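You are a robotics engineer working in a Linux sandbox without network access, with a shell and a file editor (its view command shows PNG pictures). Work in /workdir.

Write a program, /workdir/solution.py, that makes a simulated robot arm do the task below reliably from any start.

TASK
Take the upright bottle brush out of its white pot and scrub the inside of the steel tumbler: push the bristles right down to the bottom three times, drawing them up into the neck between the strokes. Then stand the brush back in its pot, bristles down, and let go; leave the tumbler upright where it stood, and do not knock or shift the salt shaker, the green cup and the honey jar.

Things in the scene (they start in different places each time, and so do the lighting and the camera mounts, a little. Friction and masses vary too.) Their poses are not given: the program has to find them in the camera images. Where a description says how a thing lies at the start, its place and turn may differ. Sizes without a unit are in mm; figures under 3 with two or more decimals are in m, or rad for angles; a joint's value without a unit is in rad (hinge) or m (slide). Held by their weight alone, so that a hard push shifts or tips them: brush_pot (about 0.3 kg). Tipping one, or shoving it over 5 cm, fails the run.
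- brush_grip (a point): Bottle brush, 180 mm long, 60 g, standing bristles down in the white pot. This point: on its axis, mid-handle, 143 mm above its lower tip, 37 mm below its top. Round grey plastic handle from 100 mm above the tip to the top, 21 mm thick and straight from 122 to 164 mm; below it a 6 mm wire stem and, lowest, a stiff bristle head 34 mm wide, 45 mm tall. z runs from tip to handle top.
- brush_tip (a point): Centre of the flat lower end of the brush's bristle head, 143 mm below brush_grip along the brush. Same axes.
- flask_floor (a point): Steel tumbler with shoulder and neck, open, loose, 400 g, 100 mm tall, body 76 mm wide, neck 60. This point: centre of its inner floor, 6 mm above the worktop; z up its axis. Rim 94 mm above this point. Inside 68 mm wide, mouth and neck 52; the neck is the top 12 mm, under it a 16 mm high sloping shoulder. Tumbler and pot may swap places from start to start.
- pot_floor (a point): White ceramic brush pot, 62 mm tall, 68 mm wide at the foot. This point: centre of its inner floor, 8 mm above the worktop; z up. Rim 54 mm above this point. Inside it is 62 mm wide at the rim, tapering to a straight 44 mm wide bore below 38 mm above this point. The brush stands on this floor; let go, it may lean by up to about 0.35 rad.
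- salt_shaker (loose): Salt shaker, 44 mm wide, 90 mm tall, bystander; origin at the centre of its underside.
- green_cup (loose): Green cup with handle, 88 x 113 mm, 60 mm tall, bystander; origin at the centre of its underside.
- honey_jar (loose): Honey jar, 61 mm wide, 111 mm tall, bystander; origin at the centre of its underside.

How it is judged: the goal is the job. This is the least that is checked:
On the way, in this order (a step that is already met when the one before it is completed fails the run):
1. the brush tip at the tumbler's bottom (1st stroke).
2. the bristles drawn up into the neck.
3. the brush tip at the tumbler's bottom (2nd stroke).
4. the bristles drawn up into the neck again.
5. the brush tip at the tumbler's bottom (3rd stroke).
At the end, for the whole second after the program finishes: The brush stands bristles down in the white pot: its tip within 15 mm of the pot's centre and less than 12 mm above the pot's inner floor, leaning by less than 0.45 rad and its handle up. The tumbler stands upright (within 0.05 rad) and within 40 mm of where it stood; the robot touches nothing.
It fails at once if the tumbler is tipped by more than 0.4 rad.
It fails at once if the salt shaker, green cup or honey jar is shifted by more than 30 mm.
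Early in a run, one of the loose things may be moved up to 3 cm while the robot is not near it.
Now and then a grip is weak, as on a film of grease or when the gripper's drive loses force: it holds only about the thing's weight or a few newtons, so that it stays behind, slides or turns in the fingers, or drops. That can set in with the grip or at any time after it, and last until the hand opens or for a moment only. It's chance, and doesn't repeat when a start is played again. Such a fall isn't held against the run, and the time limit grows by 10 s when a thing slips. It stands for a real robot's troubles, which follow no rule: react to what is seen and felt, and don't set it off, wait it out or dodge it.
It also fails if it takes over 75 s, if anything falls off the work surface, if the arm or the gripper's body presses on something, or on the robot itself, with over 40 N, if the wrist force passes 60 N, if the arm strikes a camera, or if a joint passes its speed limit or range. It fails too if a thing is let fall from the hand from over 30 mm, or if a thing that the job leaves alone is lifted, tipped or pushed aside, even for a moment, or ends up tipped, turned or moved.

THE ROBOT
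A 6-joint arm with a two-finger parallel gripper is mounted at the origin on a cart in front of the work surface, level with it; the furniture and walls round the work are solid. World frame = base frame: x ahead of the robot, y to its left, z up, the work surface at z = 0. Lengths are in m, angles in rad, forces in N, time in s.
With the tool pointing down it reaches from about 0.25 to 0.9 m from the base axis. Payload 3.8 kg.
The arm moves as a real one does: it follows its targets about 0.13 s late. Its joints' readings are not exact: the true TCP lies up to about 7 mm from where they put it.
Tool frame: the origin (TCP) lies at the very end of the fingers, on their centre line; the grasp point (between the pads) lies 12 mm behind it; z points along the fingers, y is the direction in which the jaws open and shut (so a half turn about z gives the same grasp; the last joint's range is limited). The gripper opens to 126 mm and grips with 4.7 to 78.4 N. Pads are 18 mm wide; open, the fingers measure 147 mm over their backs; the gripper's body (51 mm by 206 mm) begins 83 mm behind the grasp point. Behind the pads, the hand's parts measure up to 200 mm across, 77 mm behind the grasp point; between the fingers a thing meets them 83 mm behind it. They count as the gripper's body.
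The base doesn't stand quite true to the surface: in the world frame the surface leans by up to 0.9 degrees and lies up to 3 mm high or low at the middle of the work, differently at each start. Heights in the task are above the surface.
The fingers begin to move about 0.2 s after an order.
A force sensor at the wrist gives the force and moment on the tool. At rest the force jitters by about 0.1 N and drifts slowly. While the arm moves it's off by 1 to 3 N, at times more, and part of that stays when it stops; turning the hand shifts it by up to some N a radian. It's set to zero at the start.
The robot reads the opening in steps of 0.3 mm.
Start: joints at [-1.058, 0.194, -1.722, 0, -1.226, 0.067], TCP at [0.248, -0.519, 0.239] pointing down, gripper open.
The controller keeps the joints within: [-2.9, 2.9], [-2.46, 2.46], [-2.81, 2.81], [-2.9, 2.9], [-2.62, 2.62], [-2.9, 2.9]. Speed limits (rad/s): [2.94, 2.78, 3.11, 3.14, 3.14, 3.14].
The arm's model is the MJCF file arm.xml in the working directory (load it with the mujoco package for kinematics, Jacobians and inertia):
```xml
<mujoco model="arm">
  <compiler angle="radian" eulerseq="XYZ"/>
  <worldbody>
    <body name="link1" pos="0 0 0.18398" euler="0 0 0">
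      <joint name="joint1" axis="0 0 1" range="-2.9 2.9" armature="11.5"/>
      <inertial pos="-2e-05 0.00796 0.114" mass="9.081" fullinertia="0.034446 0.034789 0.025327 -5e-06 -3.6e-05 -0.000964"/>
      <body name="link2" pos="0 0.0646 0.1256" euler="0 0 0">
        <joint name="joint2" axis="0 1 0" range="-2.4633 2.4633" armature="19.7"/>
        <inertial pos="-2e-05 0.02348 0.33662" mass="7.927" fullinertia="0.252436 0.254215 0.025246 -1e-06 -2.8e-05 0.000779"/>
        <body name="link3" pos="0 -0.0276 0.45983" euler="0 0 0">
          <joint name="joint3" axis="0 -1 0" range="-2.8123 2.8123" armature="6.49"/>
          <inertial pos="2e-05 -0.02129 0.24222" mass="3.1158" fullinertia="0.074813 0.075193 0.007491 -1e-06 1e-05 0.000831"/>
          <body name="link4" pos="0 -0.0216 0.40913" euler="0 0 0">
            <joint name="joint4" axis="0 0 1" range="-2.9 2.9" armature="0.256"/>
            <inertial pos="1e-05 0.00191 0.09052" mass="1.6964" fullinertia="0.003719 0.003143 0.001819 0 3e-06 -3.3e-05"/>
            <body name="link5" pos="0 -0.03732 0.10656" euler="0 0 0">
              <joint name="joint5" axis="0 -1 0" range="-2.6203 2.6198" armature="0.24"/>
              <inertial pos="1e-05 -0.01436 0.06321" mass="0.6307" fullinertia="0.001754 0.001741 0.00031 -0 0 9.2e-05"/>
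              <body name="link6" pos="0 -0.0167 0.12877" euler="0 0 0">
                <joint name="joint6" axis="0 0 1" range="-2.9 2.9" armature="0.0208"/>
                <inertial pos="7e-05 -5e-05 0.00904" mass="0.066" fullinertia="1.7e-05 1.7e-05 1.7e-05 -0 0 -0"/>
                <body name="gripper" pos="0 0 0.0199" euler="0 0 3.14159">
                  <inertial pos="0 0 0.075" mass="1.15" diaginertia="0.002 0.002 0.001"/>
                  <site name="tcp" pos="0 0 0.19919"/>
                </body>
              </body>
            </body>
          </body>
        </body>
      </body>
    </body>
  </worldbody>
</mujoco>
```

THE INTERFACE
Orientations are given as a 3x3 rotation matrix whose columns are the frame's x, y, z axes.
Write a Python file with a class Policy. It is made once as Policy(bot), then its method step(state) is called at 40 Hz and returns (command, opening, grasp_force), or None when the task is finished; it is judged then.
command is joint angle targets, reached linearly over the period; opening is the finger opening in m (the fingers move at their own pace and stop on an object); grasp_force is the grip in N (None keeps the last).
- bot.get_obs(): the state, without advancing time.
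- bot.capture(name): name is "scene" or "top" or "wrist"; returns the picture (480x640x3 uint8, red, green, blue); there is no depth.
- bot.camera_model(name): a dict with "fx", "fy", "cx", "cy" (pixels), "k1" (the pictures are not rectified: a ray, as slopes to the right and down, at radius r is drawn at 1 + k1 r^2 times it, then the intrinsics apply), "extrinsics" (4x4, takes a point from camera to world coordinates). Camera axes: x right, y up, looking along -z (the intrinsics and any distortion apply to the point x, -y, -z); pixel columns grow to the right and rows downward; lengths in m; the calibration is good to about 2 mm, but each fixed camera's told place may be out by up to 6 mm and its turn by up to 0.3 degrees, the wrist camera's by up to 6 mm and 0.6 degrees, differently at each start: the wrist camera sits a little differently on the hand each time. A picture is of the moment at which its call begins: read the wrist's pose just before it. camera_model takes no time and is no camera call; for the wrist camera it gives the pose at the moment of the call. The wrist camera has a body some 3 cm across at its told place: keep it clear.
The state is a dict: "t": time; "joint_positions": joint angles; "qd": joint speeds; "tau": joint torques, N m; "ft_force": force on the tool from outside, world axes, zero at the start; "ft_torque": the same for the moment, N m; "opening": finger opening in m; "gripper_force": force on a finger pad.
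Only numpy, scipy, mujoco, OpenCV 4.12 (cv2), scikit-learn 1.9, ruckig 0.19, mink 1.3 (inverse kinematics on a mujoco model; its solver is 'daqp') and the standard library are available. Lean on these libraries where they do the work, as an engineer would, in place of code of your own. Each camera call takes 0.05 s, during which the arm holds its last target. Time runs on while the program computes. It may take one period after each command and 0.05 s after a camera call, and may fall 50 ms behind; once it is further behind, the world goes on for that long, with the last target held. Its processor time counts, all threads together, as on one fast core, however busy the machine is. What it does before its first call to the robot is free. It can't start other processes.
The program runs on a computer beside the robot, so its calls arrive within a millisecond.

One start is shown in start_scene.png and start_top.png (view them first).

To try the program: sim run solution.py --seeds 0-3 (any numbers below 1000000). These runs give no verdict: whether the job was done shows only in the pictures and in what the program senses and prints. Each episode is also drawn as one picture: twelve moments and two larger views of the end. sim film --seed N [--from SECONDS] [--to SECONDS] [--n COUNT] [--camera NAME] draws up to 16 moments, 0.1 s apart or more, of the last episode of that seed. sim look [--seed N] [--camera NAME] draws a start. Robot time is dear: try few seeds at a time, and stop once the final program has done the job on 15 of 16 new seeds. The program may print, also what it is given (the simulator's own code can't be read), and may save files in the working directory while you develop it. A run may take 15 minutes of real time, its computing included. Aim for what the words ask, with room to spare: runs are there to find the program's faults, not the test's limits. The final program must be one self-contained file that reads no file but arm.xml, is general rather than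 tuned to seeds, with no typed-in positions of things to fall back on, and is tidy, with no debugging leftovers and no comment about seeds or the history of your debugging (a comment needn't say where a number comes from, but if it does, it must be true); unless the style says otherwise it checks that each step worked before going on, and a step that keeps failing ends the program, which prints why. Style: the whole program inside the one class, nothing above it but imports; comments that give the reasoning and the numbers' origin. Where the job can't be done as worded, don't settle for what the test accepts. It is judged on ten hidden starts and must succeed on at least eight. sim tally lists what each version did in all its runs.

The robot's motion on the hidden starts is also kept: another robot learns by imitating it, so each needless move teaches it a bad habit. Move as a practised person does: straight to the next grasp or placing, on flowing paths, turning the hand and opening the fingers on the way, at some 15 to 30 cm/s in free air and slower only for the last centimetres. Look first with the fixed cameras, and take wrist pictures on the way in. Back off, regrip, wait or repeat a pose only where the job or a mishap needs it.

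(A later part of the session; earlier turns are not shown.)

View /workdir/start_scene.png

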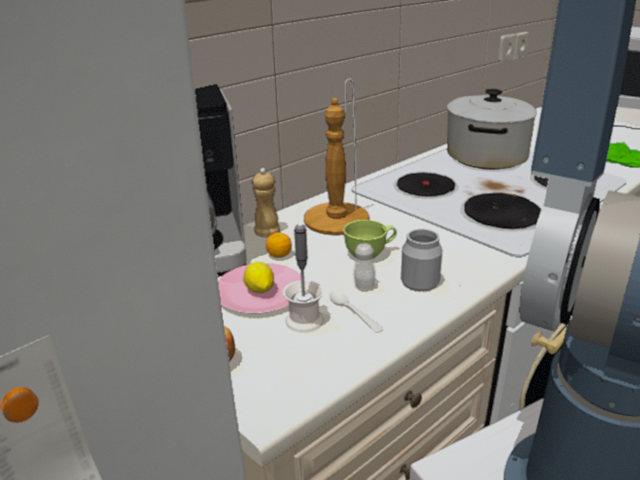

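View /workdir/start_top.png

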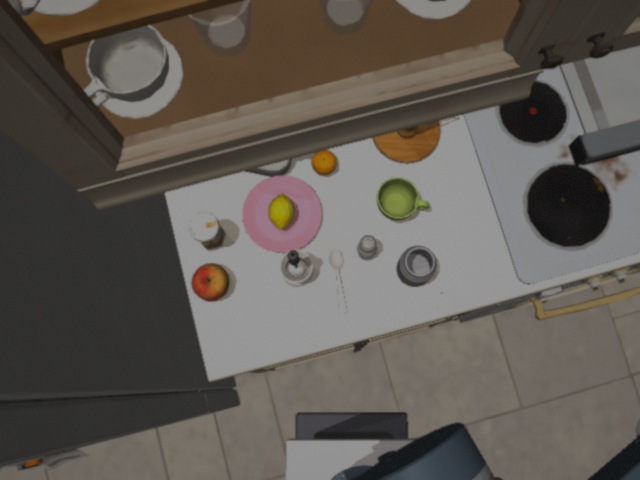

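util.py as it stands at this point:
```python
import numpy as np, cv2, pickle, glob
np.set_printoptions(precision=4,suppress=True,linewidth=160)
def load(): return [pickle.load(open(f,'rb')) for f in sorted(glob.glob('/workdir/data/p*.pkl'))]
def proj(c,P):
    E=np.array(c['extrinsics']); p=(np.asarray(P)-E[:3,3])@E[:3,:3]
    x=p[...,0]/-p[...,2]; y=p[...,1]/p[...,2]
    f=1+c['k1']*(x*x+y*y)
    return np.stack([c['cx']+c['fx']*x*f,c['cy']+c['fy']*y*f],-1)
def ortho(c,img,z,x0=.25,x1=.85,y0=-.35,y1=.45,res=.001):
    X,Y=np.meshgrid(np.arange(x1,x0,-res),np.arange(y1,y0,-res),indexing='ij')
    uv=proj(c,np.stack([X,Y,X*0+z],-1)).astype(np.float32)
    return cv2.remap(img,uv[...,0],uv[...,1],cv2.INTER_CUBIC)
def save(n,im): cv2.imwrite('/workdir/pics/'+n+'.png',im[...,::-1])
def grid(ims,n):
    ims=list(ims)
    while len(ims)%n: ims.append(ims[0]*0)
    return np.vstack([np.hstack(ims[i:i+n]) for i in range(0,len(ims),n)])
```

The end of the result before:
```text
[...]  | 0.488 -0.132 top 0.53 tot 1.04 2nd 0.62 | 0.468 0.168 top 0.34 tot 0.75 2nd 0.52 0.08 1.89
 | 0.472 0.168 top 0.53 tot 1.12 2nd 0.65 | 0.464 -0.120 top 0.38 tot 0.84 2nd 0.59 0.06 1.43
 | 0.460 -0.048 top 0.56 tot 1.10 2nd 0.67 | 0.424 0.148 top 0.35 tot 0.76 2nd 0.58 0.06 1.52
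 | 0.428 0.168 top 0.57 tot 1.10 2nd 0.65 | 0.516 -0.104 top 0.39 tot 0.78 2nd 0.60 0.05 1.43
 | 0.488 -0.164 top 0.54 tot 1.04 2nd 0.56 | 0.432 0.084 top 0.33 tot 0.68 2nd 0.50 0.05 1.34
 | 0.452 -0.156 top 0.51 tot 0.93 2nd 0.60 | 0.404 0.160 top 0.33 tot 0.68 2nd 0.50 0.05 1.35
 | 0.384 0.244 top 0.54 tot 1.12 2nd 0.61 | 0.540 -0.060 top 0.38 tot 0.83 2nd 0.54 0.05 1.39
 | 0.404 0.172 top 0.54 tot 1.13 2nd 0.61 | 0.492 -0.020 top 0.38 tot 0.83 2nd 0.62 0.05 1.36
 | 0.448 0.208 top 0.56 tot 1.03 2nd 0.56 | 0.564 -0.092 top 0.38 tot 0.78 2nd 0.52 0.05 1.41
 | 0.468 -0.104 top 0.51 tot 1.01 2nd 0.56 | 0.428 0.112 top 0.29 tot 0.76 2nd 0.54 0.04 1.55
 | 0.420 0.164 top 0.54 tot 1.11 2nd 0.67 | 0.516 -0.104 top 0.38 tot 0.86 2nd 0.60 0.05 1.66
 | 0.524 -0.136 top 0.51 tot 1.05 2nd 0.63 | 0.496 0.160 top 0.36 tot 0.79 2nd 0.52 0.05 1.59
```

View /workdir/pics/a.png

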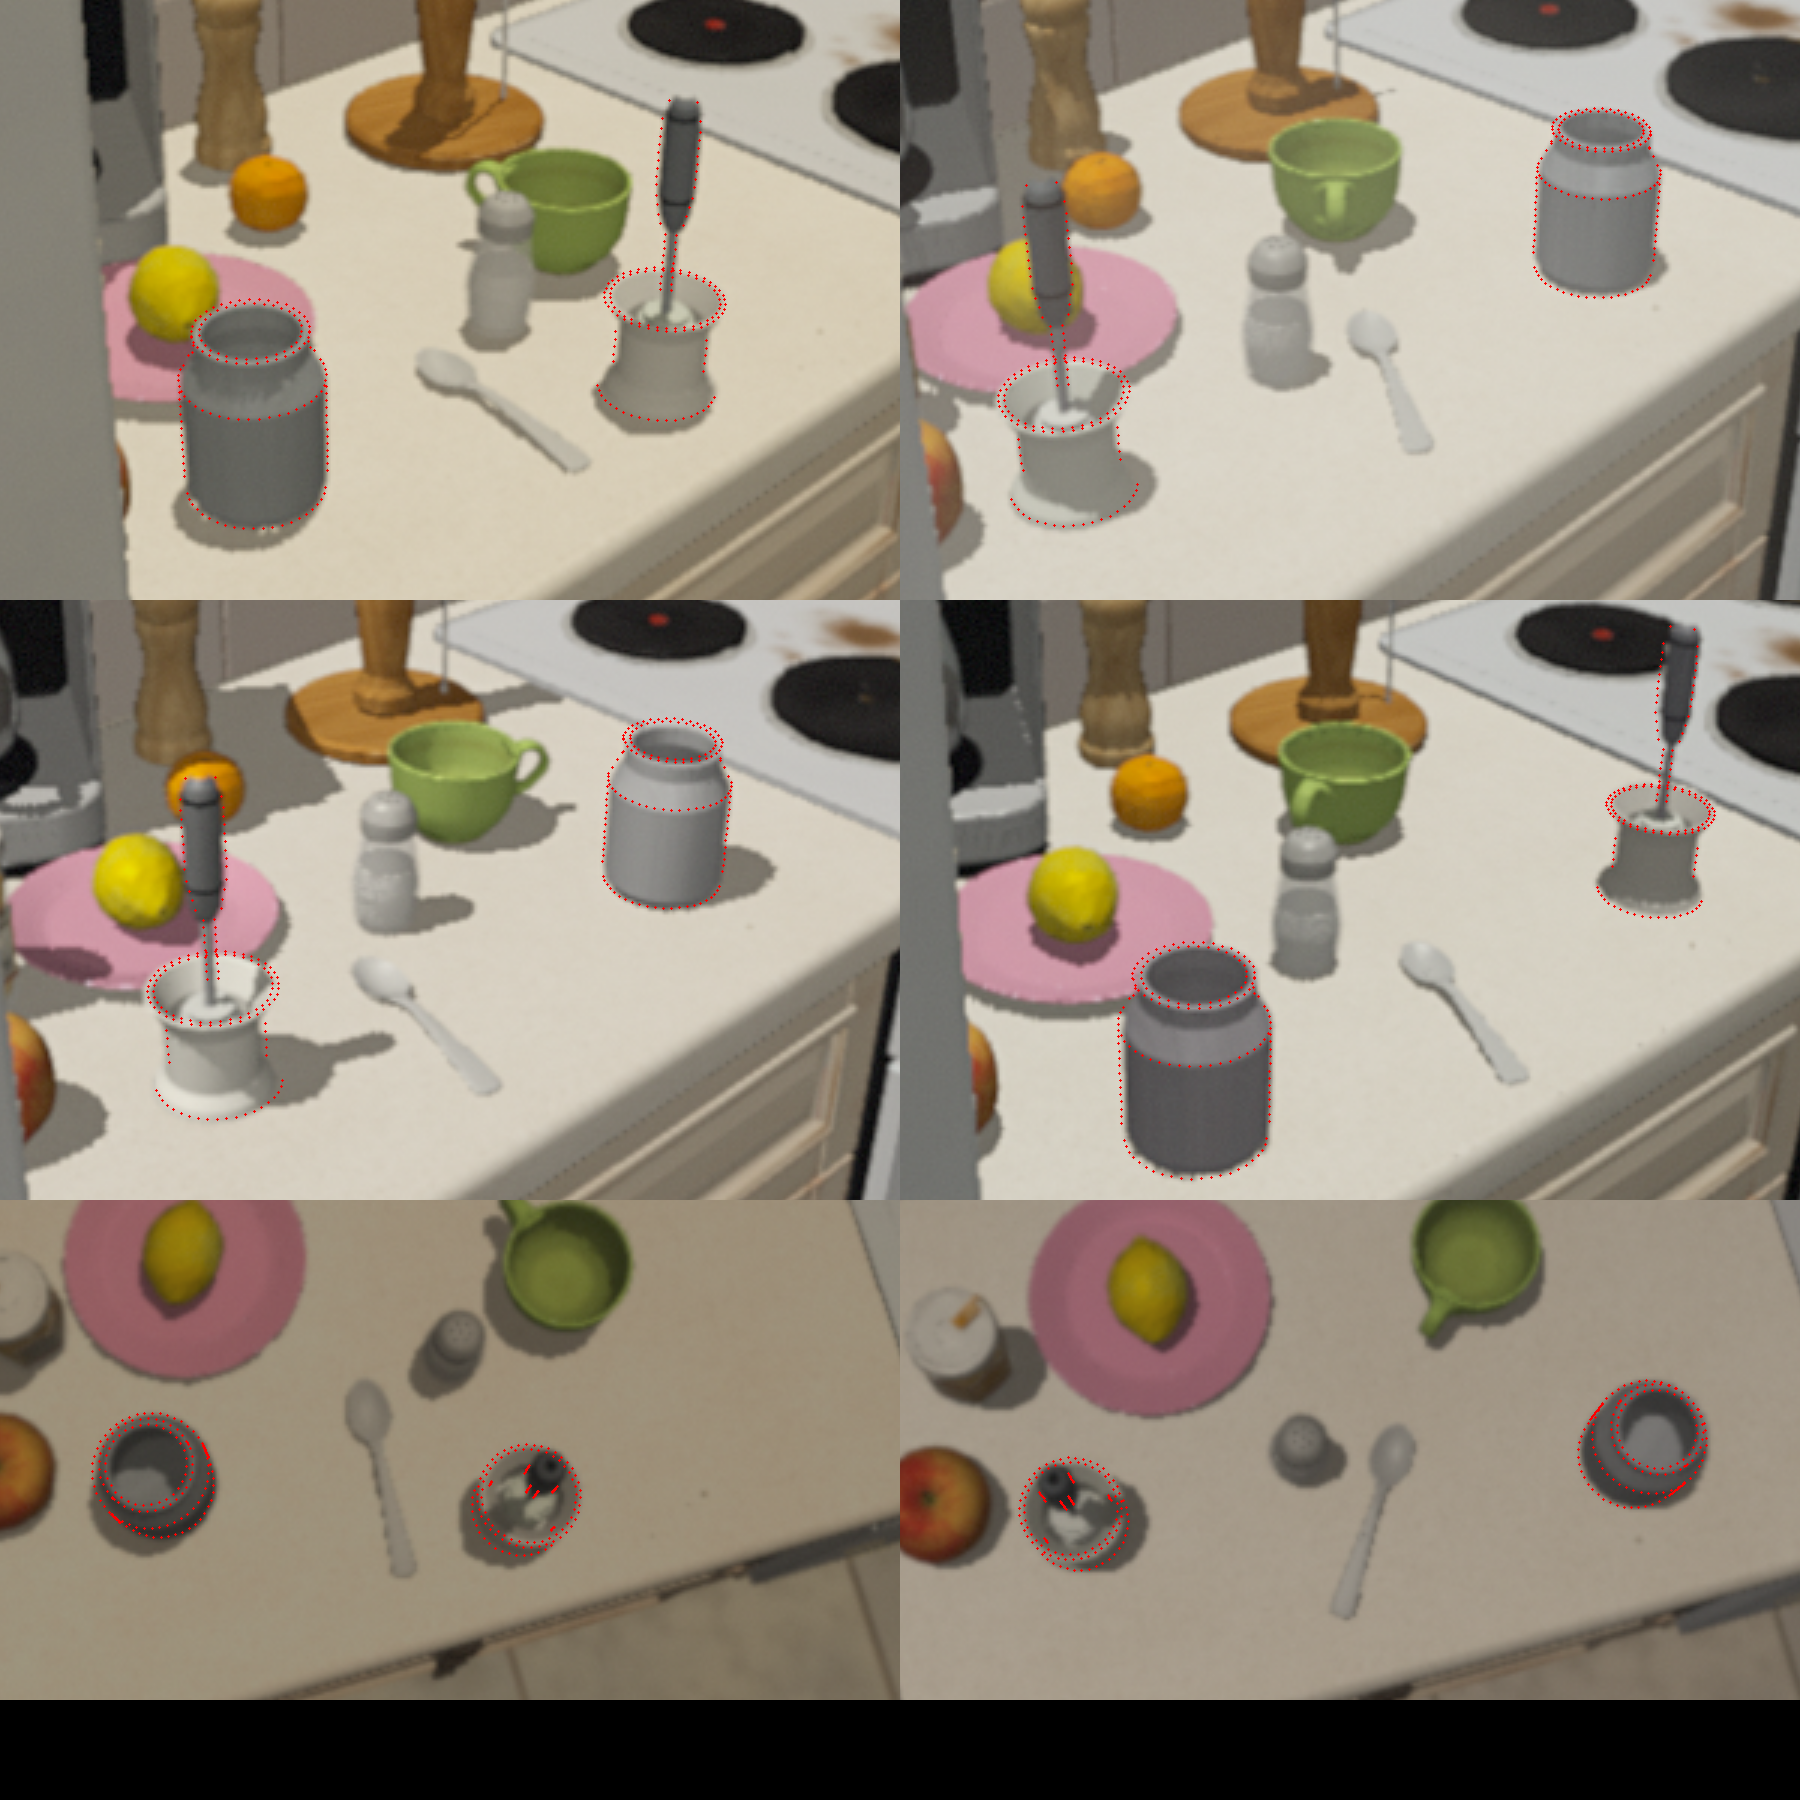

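```bash
cd /workdir; cat > probe3.py <<'E'
import numpy as np, pickle, mujoco, time
from scipy.spatial.transform import Rotation as Rot
UP=np.array([0,0,1.])
class Policy:
    def __init__(s,bot):
        s.bot=bot; s.m=mujoco.MjModel.from_xml_path('arm.xml'); s.d=mujoco.MjData(s.m); s.g=s.run(); s.out=[]; s.log=[]; s.mv=[]; s.clock=0; s.w=.126; s.f=20
    def fk(s,q):
        s.d.qpos[:]=q; mujoco.mj_kinematics(s.m,s.d); mujoco.mj_comPos(s.m,s.d)
        return s.d.site_xpos[0].copy(), s.d.site_xmat[0].reshape(3,3).copy()
    def ik(s,p,R,q):
        q=q.copy();J=np.zeros((6,6))
        for _ in range(100):
            a,B=s.fk(q); e=np.r_[p-a,Rot.from_matrix(R@B.T).as_rotvec()]
            if np.abs(e).max()<1e-6:break
            mujoco.mj_jacSite(s.m,s.d,J[:3],J[3:],0)
            dq=np.linalg.solve(J.T@J+1e-4*np.eye(6),J.T@e); q+=dq/max(1,np.abs(dq).max()/.2)
        return q
    def R(s,a): return Rot.from_euler('ZXY',a*[1,1,-1]).as_matrix()*[-1,1,-1]
    def go(s,g,T):
        s.mv.append((s.clock,T,g-s.goal)); s.goal=g.copy()
    def now(s):
        x=s.goal.copy()
        for t,T,d in s.mv:
            u=min(1,(s.clock-t)/T); x-=d*(1-u**3*(10-15*u+6*u*u))
        return x
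    def wait(s,T):
        for _ in range(round(T*40)): yield
    def pic(s,tag,n='wrist'): s.out.append((tag,s.bot.get_obs(),s.bot.camera_model(n),s.bot.capture(n)))
    def at(s,p,h):
        a=np.array([.4+1.3*np.arctan2(p[1],p[0]),0,.52]); return np.r_[p+h*UP+.012*s.R(a)[:,2],a]
    def run(s):
        s.q=np.array(s.st['joint_positions']);p,R=s.fk(s.q)
        s.goal=np.r_[p,np.arctan2(-R[1,0],-R[0,0]),0,0]
        for n in('top','scene','wrist'):s.pic(n,n)
        pot=np.array([.516,-.188,0]);tum=np.array([.408,.18,0])
        g=s.at(pot,.151);pre=g.copy();pre[:3]-=.08*s.R(g[3:])[:,2]
        s.go(pre,2.4); s.w=.06
        yield from s.wait(1.7); s.pic('a1')
        yield from s.wait(.4); s.pic('a2')
        yield from s.wait(.8); s.pic('a3')
        s.go(g,.9); yield from s.wait(1.1); s.pic('g0'); s.w=0
        yield from s.wait(1); s.pic('g1')
        s.go(s.at(pot,.27),1.); yield from s.wait(.7); s.pic('l1')
        s.go(s.at(tum,.27),2.); yield from s.wait(1.5); s.pic('t1');yield from s.wait(.8); s.pic('t2');s.pic('ts','scene');s.pic('tt','top')
        s.go(s.at(pot,.24),2.); yield from s.wait(2.3); s.pic('p1')
        s.go(s.at(pot,.162),1.); yield from s.wait(1.3)
        f0=s.st['ft_force'][2]
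        for i in range(80):
            s.goal[2]-=.012/40; yield
            if s.st['ft_force'][2]-f0>3:break
        yield from s.wait(.6); s.w=.06; yield from s.wait(.8); s.go(pre,.8); yield from s.wait(1.2);s.pic('end')
        pickle.dump((s.out,s.log),open('/workdir/data/m.pkl','wb'))
    def step(s,st):
        s.st=st
        if next(s.g,1): return None
        s.clock+=.025;x=s.now();s.q=s.ik(x[:3],s.R(x[3:]),s.q)
        s.log.append(np.r_[st['t'],x[:3],s.fk(st['joint_positions'])[0],st['ft_force'],st['ft_torque'],st['opening'],st['gripper_force'],s.w])
        return s.q,s.w,s.f
E
python -c "
from util import *
print([d['top'][0]['extrinsics'][:2,3].round(3) for d in load()[:5]])"; sim run probe3.py --seeds 3; python -c "
from util import *
o,l=pickle.load(open('data/m.pkl','rb'));print(o[0][2]['extrinsics'][:2,3])
save('a',grid([x[3] for x in o[3:]],3))
l=np.array(l);np.set_printoptions(precision=3,threshold=99999,linewidth=200);l[:,1:7]*=1000;l[:,[13,15]]*=1000
print(l[:-170:5].round(2));print(l[-170:-40:2].round(2))"
```

View /workdir/pics/a.png

```text
[array([0.284, 0.088]), array([0.267, 0.085]), array([0.249, 0.064]), array([0.247, 0.072]), array([0.244, 0.067])]
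seed 3: ran (17.3 s)
  peaks (forces smoothed over 0.04 s; joint_speed as a share of its limit): {'wrist_N': 14.39, 'joint_speed': 0.51}
seed 3 drawn, picture: /workdir/pics/film_20_3.png
1 run
[0.247  0.0724]
[[   0.    247.69 -518.31  237.62  247.68 -518.31  237.62    0.      0.      0.     -0.01    0.      0.01  126.      0.     60.  ]
 [   0.28  248.2  -517.58  237.56  247.95 -518.82  238.16   -0.37   -0.05   -0.15   -0.      0.01    0.01  126.      0.     60.  ]
 [   0.4   250.63 -514.14  237.27  247.95 -518.82  238.17   -0.25   -0.09   -0.29   -0.      0.     -0.    121.3     0.     60.  ]
 [   0.52  256.01 -506.53  236.64  249.45 -518.1   238.16   -0.68   -0.92   -0.04   -0.03    0.04   -0.     96.43    0.     60.  ]
 [   0.65  264.89 -493.96  235.6   254.21 -512.78  238.19   -0.14   -0.36   -0.07   -0.03    0.02    0.     68.54    0.     60.  ]
 [   0.78  277.4  -476.23  234.12  262.14 -502.54  238.02   -0.68   -1.03   -1.07   -0.07    0.      0.01   60.48    0.     60.  ]
 [   0.9   293.35 -453.65  232.25  274.1  -485.97  236.47    0.07    0.73   -1.37   -0.08    0.01   -0.     60.14    0.     60.  ]
 [   1.02  312.24 -426.91  230.02  289.73 -464.62  234.85   -0.58    0.59   -0.32   -0.1     0.      0.     60.14    0.     60.  ]
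 [   1.15  333.35 -397.01  227.54  308.53 -439.14  232.56   -0.54   -0.23   -0.68   -0.15    0.02    0.02   60.14    0.     60.  ]
 [   1.27  355.82 -365.2   224.89  329.28 -409.87  229.85   -0.24   -0.76   -0.71   -0.21    0.03    0.     60.14    0.     60.  ]
 [   1.4   378.68 -332.83  222.2   350.24 -376.79  227.23    0.21   -1.24   -0.63   -0.23    0.08    0.     60.14    0.     60.  ]
 [   1.52  400.95 -301.3   219.58  373.18 -344.97  224.4    -0.81   -2.15   -0.75   -0.24    0.16   -0.     60.14    0.     60.  ]
 [   1.65  421.69 -271.94  217.14  395.52 -313.46  221.74   -1.27   -0.49    0.36   -0.22    0.24    0.01   60.14    0.     60.  ]
 [   1.78  440.04 -245.96  214.98  416.39 -283.67  219.36    0.54   -0.75    0.08   -0.18    0.32   -0.01   60.14    0.     60.  ]
 [   1.95  455.33 -224.3   213.18  439.98 -246.7   216.64    0.79   -0.54   -0.47    0.01    0.4     0.07   60.14    0.     60.  ]
 [   2.08  467.13 -207.6   211.79  453.37 -231.61  216.57   -1.21   -0.94    0.15   -0.17    0.43   -0.04   60.14    0.     60.  ]
 [   2.2   475.28 -196.06  210.83  465.71 -213.9   215.1    -0.15    0.33   -0.71   -0.03    0.48    0.01   60.14    0.     60.  ]
 [   2.38  480.01 -189.36  210.28  476.76 -195.12  213.47    0.14    0.22   -0.05    0.03    0.47    0.04   60.14    0.     60.  ]
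 [   2.5   481.96 -186.6   210.05  480.81 -189.86  213.34   -0.18   -1.04   -0.59   -0.      0.49   -0.01   60.14    0.     60.  ]
 [   2.62  482.26 -186.17  210.01  483.19 -187.11  213.07    0.31   -0.03   -0.85    0.05    0.5     0.01   60.14    0.     60.  ]
 [   2.75  482.26 -186.17  210.01  483.36 -186.37  212.05   -0.33   -0.46   -0.58    0.02    0.52    0.01   60.14    0.     60.  ]
 [   2.88  482.26 -186.17  210.01  482.79 -186.61  211.14   -0.14   -0.98   -0.34    0.02    0.51    0.01   60.14    0.     60.  ]
 [   3.    482.26 -186.17  210.01  482.51 -186.63  210.71   -0.25   -0.75   -0.38    0.01    0.51    0.01   60.14    0.     60.  ]
 [   3.12  482.26 -186.17  210.01  482.39 -186.46  210.44   -0.17   -0.54   -0.41    0.01    0.5     0.01   60.14    0.     60.  ]
 [   3.3   483.12 -186.22  208.52  482.35 -186.24  210.26    0.03   -0.82   -0.41    0.02    0.52    0.01   60.14    0.     60.  ]
 [   3.42  487.62 -186.46  200.64  483.37 -186.64  210.72   -0.89   -0.46   -0.16    0.02    0.55    0.01   60.14    0.     60.  ]
 [   3.55  496.02 -186.92  185.95  487.41 -188.21  206.94   -1.11    0.49    0.96    0.03    0.5     0.     60.14    0.     60.  ]
 [   3.68  506.21 -187.47  168.13  494.12 -188.23  191.49   -0.67   -0.44    0.07    0.03    0.52    0.01   60.14    0.     60.  ]
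 [   3.8   515.19 -187.96  152.42  501.5  -187.56  170.78    0.47    0.48   -0.53    0.03    0.51   -0.     60.14    0.     60.  ]
 [   3.92  520.54 -188.25  143.05  507.87 -186.66  151.24    0.5     0.22   -0.17    0.04    0.53    0.01   60.14    0.     60.  ]
 [   4.05  521.95 -188.32  140.6   514.59 -186.8   140.36   -0.38   -0.72   -0.7     0.04    0.53    0.     60.14    0.     60.  ]
 [   4.18  521.95 -188.32  140.59  519.5  -187.75  138.8     0.32   -0.32   -0.64    0.03    0.49    0.01   60.14    0.     60.  ]
 [   4.3   521.95 -188.32  140.59  521.18 -188.21  140.01   -0.06   -0.41   -0.07    0.02    0.5    -0.     60.14    0.      0.  ]
 [   4.47  521.95 -188.32  140.59  521.54 -188.21  140.27   -0.53   -0.33   -0.15    0.03    0.52    0.01   60.14    0.      0.  ]
 [   4.6   521.95 -188.32  140.59  521.77 -188.26  140.49   -0.47   -0.67   -0.1     0.02    0.52    0.01   55.1     0.      0.  ]
 [   4.72  521.95 -188.32  140.59  521.9  -188.3   140.61   -0.53   -0.36   -0.44    0.03    0.51    0.     30.24    0.      0.  ]
 [   4.85  521.95 -188.32  140.59  521.9  -188.27  140.6    -0.67   -0.28   -0.91    0.04    0.58    0.     20.5    19.9     0.  ]
 [   4.97  521.95 -188.32  140.59  521.93 -188.29  140.62   -0.59   -0.28   -0.79    0.04    0.57   -0.     20.5    19.9     0.  ]
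 [   5.1   521.95 -188.32  140.59  521.91 -188.26  140.6    -0.52   -0.35   -0.8     0.03    0.57    0.01   20.5    19.9     0.  ]
 [   5.22  521.95 -188.32  140.59  521.91 -188.28  140.61   -0.65   -0.29   -0.86    0.04    0.57   -0.01   20.5    19.9     0.  ]
 [   5.35  521.95 -188.32  140.6   521.91 -188.27  140.61   -0.44   -0.23   -0.97    0.03    0.57    0.01   20.5    19.9     0.  ]
 [   5.52  521.95 -188.32  143.75  521.91 -188.26  140.6    -0.43   -0.39   -0.88    0.03    0.58    0.01   20.5    19.9     0.  ]
 [   5.65  521.95 -188.32  156.25  522.66 -188.56  141.42   -0.07   -0.43   -1.6     0.02    0.63    0.01   20.5    19.9     0.  ]
 [   5.78  521.95 -188.32  178.36  521.44 -187.98  149.38    0.17   -1.09   -2.37    0.02    0.66   -0.     20.5    19.9     0.  ]
 [   5.9   521.95 -188.32  205.66  522.02 -187.95  170.95   -1.47    0.16   -1.6     0.02    0.59   -0.01   20.5    19.9     0.  ]
 [   6.02  521.95 -188.32  231.6   522.97 -188.    198.49   -0.97   -0.63   -1.64    0.03    0.58    0.01   20.5    19.9     0.  ]
 [   6.2   521.9  -188.14  250.19  524.66 -188.56  235.25   -0.29   -1.53    0.76    0.01    0.47    0.01   20.5    19.9     0.  ]
 [   6.32  521.01 -185.13  258.57  523.1  -188.11  247.53   -0.71   -0.3    -1.07    0.02    0.58    0.01   20.5    19.9     0.  ]
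 [   6.45  518.29 -175.96  259.59  521.81 -185.8   256.29    0.11   -1.08   -0.39   -0.01    0.53   -0.     20.5    19.9     0.  ]
 [   6.58  513.24 -158.87  259.59  520.64 -179.96  261.57   -0.04   -0.68   -0.44   -0.02    0.55   -0.01   20.5    19.9     0.  ]
 [   6.7   505.73 -133.49  259.59  516.85 -165.05  263.02    0.11   -0.01   -1.03   -0.05    0.52   -0.02   20.5    19.9     0.  ]
 [   6.82  495.98 -100.57  259.59  508.4  -140.86  261.1    -0.38   -1.19   -1.93   -0.09    0.58   -0.02   20.5    19.9     0.  ]
 [   6.95  484.49  -61.73  259.59  499.24 -109.92  261.19   -0.04   -0.39   -1.71   -0.14    0.56   -0.03   20.5    19.9     0.  ]
 [   7.08  471.9   -19.22  259.59  488.31  -72.72  261.41    0.41   -1.56   -0.5    -0.18    0.56   -0.02   20.5    19.9     0.  ]
 [   7.2   459.     24.38  259.59  476.13  -31.18  261.54   -0.12   -1.24   -1.4    -0.23    0.53   -0.01   20.5    19.9     0.  ]
 [   7.32  446.57   66.37  259.59  463.51   12.16  261.73   -0.42   -1.65   -0.47   -0.26    0.52    0.     20.5    19.9     0.  ]
 [   7.45  435.38  104.18  259.59  451.15   54.7   261.9    -0.2     0.15   -0.56   -0.3     0.48    0.01   20.5    19.9     0.  ]
 [   7.58  426.05  135.7   259.59  439.71   93.82  261.97    0.06   -0.12   -1.47   -0.34    0.46    0.02   20.5    19.9     0.  ]
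 [   7.75  419.02  159.45  259.59  425.94  137.17  261.67   -0.85    1.12   -1.15   -0.28    0.43    0.06   20.5    19.9     0.  ]
 [   7.88  414.45  174.89  259.59  419.62  154.24  261.57   -0.12   -1.38    0.23   -0.42    0.36   -0.     20.5    19.9     0.  ]
 [   8.    412.16  182.63  259.59  413.54  170.25  260.22   -1.02   -0.14   -1.01   -0.41    0.38    0.03   20.5    19.9     0.  ]
 [   8.12  411.53  184.76  259.59  411.55  180.54  259.9    -0.08   -0.43   -0.58   -0.41    0.35    0.01   20.5    19.9     0.  ]
 [   8.25  411.52  184.82  259.59  411.3   184.13  259.66   -0.12   -0.14   -1.33   -0.44    0.33    0.01   20.5    19.9     0.  ]
 [   8.38  411.52  184.82  259.59  411.32  184.46  259.42   -0.07   -0.65   -1.21   -0.45    0.33   -0.     20.5    19.9     0.  ]
 [   8.5   411.52  184.81  259.59  411.37  184.58  259.48   -0.11   -0.68   -1.26   -0.46    0.33   -0.01   20.5    19.9     0.  ]
 [   8.78  411.93  183.41  259.47  411.52  184.71  259.59   -0.06   -0.34   -1.34   -0.46    0.33   -0.     20.5    19.9     0.  ]
 [   8.9   413.83  177.01  258.96  411.52  184.71  259.58   -0.04   -0.46   -1.37   -0.47    0.34   -0.     20.5    19.9     0.  ]
 [   9.02  417.91  163.2   257.85  412.93  181.53  259.58    0.47    0.64   -1.14   -0.41    0.36    0.02   20.5    19.9     0.  ]
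 [   9.15  424.45  141.11  256.07  417.42  169.73  259.14    0.76    0.13   -0.92   -0.39    0.34    0.01   20.5    19.9     0.  ]
 [   9.28  433.35  111.05  253.66  422.27  149.56  256.69   -1.08   -0.28   -1.22   -0.39    0.38    0.01   20.5    19.9     0.  ]
 [   9.4   444.21   74.34  250.7   430.76  122.13  254.65   -0.66    0.02   -0.33   -0.35    0.41    0.02   20.5    19.9     0.  ]
 [   9.52  456.45   33.    247.38  441.85   86.97  253.93   -0.55   -0.61    0.35   -0.33    0.45    0.02   20.5    19.9     0.  ]
 [   9.65  469.32  -10.5   243.88  453.4    46.63  251.32   -0.72   -0.6    -0.12   -0.3     0.45    0.     20.5    19.9     0.  ]
 [   9.78  482.03  -53.44  240.43  463.32    3.79  244.04   -0.78    0.2    -0.76   -0.27    0.57    0.01   20.5    19.9     0.  ]
 [   9.9   493.8   -93.21  237.23  476.06  -39.43  240.16    0.05   -1.3    -0.1    -0.21    0.55    0.     20.5    19.9     0.  ]
 [  10.02  503.94 -127.47  234.48  488.4   -80.23  237.14   -0.73    0.66   -1.88   -0.16    0.56   -0.03   20.5    19.9     0.  ]
 [  10.15  511.93 -154.45  232.31  498.85 -115.92  233.98   -0.36   -0.74   -1.55   -0.13    0.56   -0.02   20.5    19.9     0.  ]
 [  10.28  517.48 -173.21  230.8   507.28 -144.7   231.38    0.73   -1.64   -0.72   -0.09    0.56   -0.02   20.5    19.9     0.  ]
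 [  10.4   520.63 -183.87  229.94  513.41 -165.61  229.52   -0.29    0.05   -1.78   -0.04    0.57   -0.01   20.5    19.9     0.  ]
 [  10.52  521.83 -187.89  229.62  518.14 -179.51  229.08   -0.39   -0.73   -1.07   -0.02    0.56   -0.02   20.5    19.9     0.  ]
 [  10.65  521.95 -188.32  229.59  520.67 -185.72  229.18   -0.56   -0.74   -1.84   -0.01    0.57   -0.01   20.5    19.9     0.  ]
 [  10.78  521.95 -188.32  229.59  521.38 -187.25  229.38   -0.19   -0.47   -1.47    0.02    0.57    0.     20.5    19.9     0.  ]
 [  10.9   521.95 -188.32  229.59  521.6  -187.61  229.61   -0.21   -0.65   -1.24    0.02    0.59   -0.     20.5    19.9     0.  ]
 [  11.08  521.95 -188.32  228.92  521.93 -187.9   230.01   -0.16   -0.38   -1.25    0.03    0.57    0.01   20.5    19.9     0.  ]
 [  11.2   521.95 -188.32  223.43  522.3  -188.2   229.53   -0.19   -0.     -0.87    0.05    0.58    0.01   20.5    19.9     0.  ]
 [  11.32  521.95 -188.32  211.24  524.55 -189.91  228.05   -0.51   -0.34   -1.      0.04    0.55    0.01   20.5    19.9     0.  ]
 [  11.45  521.95 -188.32  194.24  525.54 -191.17  218.71   -0.76   -0.35   -0.07    0.02    0.5     0.     20.5    19.9     0.  ]
 [  11.58  521.95 -188.32  176.35  523.06 -189.64  199.25   -0.66    0.16   -0.46    0.03    0.59    0.01   20.5    19.9     0.  ]]
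[[  11.7   521.95 -188.32  161.85  521.71 -189.    179.69   -0.49   -0.44   -1.06    0.03    0.59    0.01   20.5    19.9     0.  ]
 [  11.75  521.95 -188.32  157.74  521.63 -188.85  172.86    0.36   -0.39   -1.95    0.02    0.59   -0.01   20.5    19.9     0.  ]
 [  11.8   521.95 -188.32  154.75  521.56 -188.71  166.73   -0.76   -0.23   -1.98    0.04    0.58    0.01   20.5    19.9     0.  ]
 [  11.85  521.95 -188.32  152.84  521.47 -188.57  161.47    0.23   -0.17   -2.19    0.02    0.59   -0.     20.5    19.9     0.  ]
 [  11.9   521.95 -188.32  151.88  521.38 -188.47  157.27    0.4    -0.34   -1.34    0.03    0.59    0.01   20.5    19.9     0.  ]
 [  11.95  521.95 -188.32  151.6   521.34 -188.4   154.22    0.54    0.14   -1.85    0.04    0.6     0.     20.5    19.9     0.  ]
 [  12.    521.95 -188.32  151.59  521.41 -188.36  152.38    0.05   -0.16   -1.66    0.03    0.6    -0.     20.5    19.9     0.  ]
 [  12.05  521.95 -188.32  151.59  521.59 -188.38  151.58   -0.34   -0.59   -1.51    0.03    0.59   -0.01   20.5    19.9     0.  ]
 [  12.1   521.95 -188.32  151.59  521.84 -188.44  151.52   -0.43   -0.64   -0.92    0.02    0.58   -0.     20.5    19.9     0.  ]
 [  12.15  521.95 -188.32  151.59  522.03 -188.51  151.62   -0.23   -0.5    -0.99    0.03    0.57    0.     20.5    19.9     0.  ]
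 [  12.2   521.95 -188.32  151.59  522.11 -188.52  151.66   -0.35   -0.49   -1.02    0.03    0.57    0.01   20.5    19.9     0.  ]
 [  12.25  521.95 -188.32  151.59  522.16 -188.51  151.68   -0.03   -0.51   -1.05    0.03    0.57   -0.     20.5    19.9     0.  ]
 [  12.3   521.95 -188.32  151.29  522.16 -188.51  151.68   -0.2    -0.45   -1.07    0.03    0.57    0.01   20.5    19.9     0.  ]
 [  12.35  521.95 -188.32  150.69  522.18 -188.49  151.68   -0.09   -0.4    -1.03    0.03    0.58    0.     20.5    19.9     0.  ]
 [  12.4   521.95 -188.32  150.09  522.27 -188.52  151.74   -0.14   -0.49   -0.82    0.02    0.57   -0.     20.5    19.9     0.  ]
 [  12.45  521.95 -188.32  149.49  522.5  -188.59  151.84   -0.     -0.61   -0.98    0.02    0.56    0.     20.5    19.9     0.  ]
 [  12.5   521.95 -188.32  148.89  522.57 -188.6   151.76   -0.16   -0.5    -0.87    0.04    0.57   -0.     20.5    19.9     0.  ]
 [  12.55  521.95 -188.32  148.29  522.43 -188.52  151.24   -0.35   -0.48   -0.92    0.03    0.57    0.01   20.5    19.9     0.  ]
 [  12.6   521.95 -188.32  147.69  522.25 -188.4   150.44   -0.12   -0.31   -0.92    0.03    0.57    0.01   20.5    19.9     0.  ]
 [  12.65  521.95 -188.32  147.09  522.08 -188.31  149.51   -0.09   -0.66   -1.06    0.04    0.58   -0.01   20.5    19.9     0.  ]
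 [  12.7   521.95 -188.32  146.49  522.   -188.23  148.65   -0.34   -0.33   -1.18    0.03    0.58    0.     20.5    19.9     0.  ]
 [  12.75  521.95 -188.32  145.89  521.99 -188.2   147.89   -0.17   -0.9    -1.14    0.02    0.58    0.     20.5    19.9     0.  ]
 [  12.8   521.95 -188.32  145.29  521.97 -188.15  147.15   -0.36   -0.57   -0.87    0.02    0.58   -0.     20.5    19.9     0.  ]
 [  12.85  521.95 -188.32  144.69  521.99 -188.15  146.5    -0.38   -0.58   -1.06    0.04    0.57    0.01   20.5    19.9     0.  ]
 [  12.9   521.95 -188.32  144.09  522.03 -188.11  145.91   -0.11   -0.15   -1.14    0.02    0.58    0.     20.5    19.9     0.  ]
 [  12.95  521.95 -188.32  143.49  522.04 -188.11  145.3     0.14   -0.28   -1.17    0.02    0.57    0.01   20.5    19.9     0.  ]
 [  13.    521.95 -188.32  142.89  522.06 -188.08  144.71   -0.2    -0.36   -1.22    0.02    0.57   -0.     20.5    19.9     0.  ]
 [  13.05  521.95 -188.32  142.29  522.06 -188.03  144.09   -0.15   -0.37   -1.08    0.03    0.58   -0.01   20.5    19.9     0.  ]
 [  13.1   521.95 -188.32  141.69  522.04 -188.1   143.51   -0.29   -0.35   -1.06    0.03    0.57    0.     20.5    19.9     0.  ]
 [  13.15  521.95 -188.32  141.09  521.95 -188.3   142.87    0.     -0.52   -1.2     0.03    0.57    0.01   20.5    19.9     0.  ]
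 [  13.2   521.95 -188.32  140.49  521.9  -188.48  142.29   -0.31   -0.38   -0.96    0.01    0.58   -0.     20.5    19.9     0.  ]
 [  13.25  521.95 -188.32  139.89  521.88 -188.56  141.7    -0.31   -0.67   -1.06    0.02    0.57   -0.     20.5    19.9     0.  ]
 [  13.3   521.95 -188.32  139.29  521.89 -188.57  141.11   -0.47   -0.68   -1.11    0.03    0.59    0.     20.5    19.9     0.  ]
 [  13.35  521.95 -188.32  138.99  521.91 -188.56  140.52   -1.28    0.16    2.86    0.11    0.24    0.05   20.5    19.9     0.  ]
 [  13.4   521.95 -188.32  138.99  522.5  -188.88  140.48   -0.79    0.58    9.      0.3    -0.26    0.13   20.5    19.93    0.  ]
 [  13.45  521.95 -188.32  138.99  522.92 -189.07  140.44   -1.17    1.3    13.22    0.44   -0.61    0.19   20.5    19.95    0.  ]
 [  13.5   521.95 -188.32  138.99  523.14 -189.18  140.45   -1.19    1.66   14.26    0.49   -0.69    0.21   20.5    19.96    0.  ]
 [  13.55  521.95 -188.32  138.99  523.2  -189.17  140.46   -1.31    1.64   13.9     0.5    -0.63    0.22   20.5    19.96    0.  ]
 [  13.6   521.95 -188.32  138.99  523.21 -189.17  140.47   -1.35    1.62   13.61    0.48   -0.6     0.22   20.5    19.96    0.  ]
 [  13.65  521.95 -188.32  138.99  523.22 -189.17  140.47   -1.15    1.71   13.54    0.48   -0.61    0.2    20.5    19.96    0.  ]
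 [  13.7   521.95 -188.32  138.99  523.22 -189.17  140.47   -1.24    1.61   13.56    0.48   -0.61    0.21   20.5    19.96    0.  ]
 [  13.75  521.95 -188.32  138.99  523.22 -189.17  140.46   -1.31    1.54   13.61    0.49   -0.59    0.2    20.5    19.96    0.  ]
 [  13.8   521.95 -188.32  138.99  523.24 -189.17  140.49   -1.43    1.52   13.48    0.48   -0.59    0.21   20.5    19.96    0.  ]
 [  13.85  521.95 -188.32  138.99  523.25 -189.18  140.49   -1.38    1.47   13.58    0.48   -0.59    0.2    20.5    19.96    0.  ]
 [  13.9   521.95 -188.32  138.99  523.23 -189.17  140.46   -1.41    1.6    13.51    0.5    -0.59    0.22   20.5    19.96    0.  ]
 [  13.95  521.95 -188.32  138.99  523.23 -189.17  140.48   -1.31    1.65   13.52    0.47   -0.59    0.21   20.5    19.96   60.  ]
 [  14.    521.95 -188.32  138.99  523.22 -189.14  140.46   -1.49    1.58   13.64    0.48   -0.59    0.21   20.5    19.96   60.  ]
 [  14.05  521.95 -188.32  138.99  523.22 -189.16  140.46   -1.24    1.54   13.54    0.49   -0.6     0.21   20.5    19.96   60.  ]
 [  14.1   521.95 -188.32  138.99  523.22 -189.16  140.46   -1.43    1.61   13.64    0.49   -0.59    0.21   20.5    19.96   60.  ]
 [  14.15  521.95 -188.32  138.99  523.23 -189.18  140.48   -1.3     1.59   13.49    0.47   -0.6     0.21   20.5    19.96   60.  ]
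 [  14.2   521.95 -188.32  138.99  522.75 -188.96  139.92   -0.46   -0.13   -0.87    0.04    0.56    0.02   25.54    0.     60.  ]
 [  14.25  521.95 -188.32  138.99  522.46 -188.85  139.48   -0.84   -0.09   -1.34    0.05    0.59    0.01   34.61    0.     60.  ]
 [  14.3   521.95 -188.32  138.99  522.3  -188.79  139.19   -0.23   -0.21   -0.76    0.02    0.55    0.01   45.02    0.     60.  ]
 [  14.35  521.95 -188.32  138.99  522.23 -188.76  139.04    0.09   -0.62   -0.55    0.02    0.51    0.01   54.43    0.     60.  ]
 [  14.4   521.95 -188.32  138.99  522.25 -188.77  139.02    0.05   -0.67   -0.46    0.03    0.5     0.     58.13    0.     60.  ]
 [  14.45  521.95 -188.32  138.99  522.22 -188.76  138.98   -0.13   -0.46   -0.58    0.01    0.51   -0.     59.47    0.     60.  ]
 [  14.5   521.95 -188.32  138.99  522.23 -188.76  139.     -0.09   -0.45   -0.61    0.02    0.52   -0.     59.81    0.     60.  ]
 [  14.55  521.95 -188.32  138.99  522.21 -188.74  138.98   -0.15   -0.54   -0.51    0.02    0.52   -0.01   59.81    0.     60.  ]
 [  14.6   521.95 -188.32  138.99  522.22 -188.76  138.98   -0.27   -0.49   -0.54    0.02    0.51    0.     59.81    0.     60.  ]
 [  14.65  521.95 -188.32  138.99  522.22 -188.75  138.97   -0.1    -0.55   -0.51    0.02    0.51    0.     60.14    0.     60.  ]
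 [  14.7   521.95 -188.32  138.99  522.23 -188.75  138.99   -0.21   -0.42   -0.45    0.03    0.51    0.01   60.14    0.     60.  ]
 [  14.75  521.94 -188.32  139.01  522.23 -188.76  138.99   -0.13   -0.39   -0.6     0.02    0.52    0.     60.14    0.     60.  ]
 [  14.8   521.67 -188.31  139.49  522.23 -188.76  139.     -0.11   -0.47   -0.49    0.02    0.52    0.01   60.14    0.     60.  ]
 [  14.85  520.77 -188.26  141.1   522.22 -188.74  138.98   -0.3    -0.41   -0.48    0.03    0.51   -0.01   60.14    0.     60.  ]
 [  14.9   519.04 -188.17  144.19  522.21 -188.75  138.97   -0.3    -0.56   -0.62    0.01    0.52    0.01   60.14    0.     60.  ]]
```

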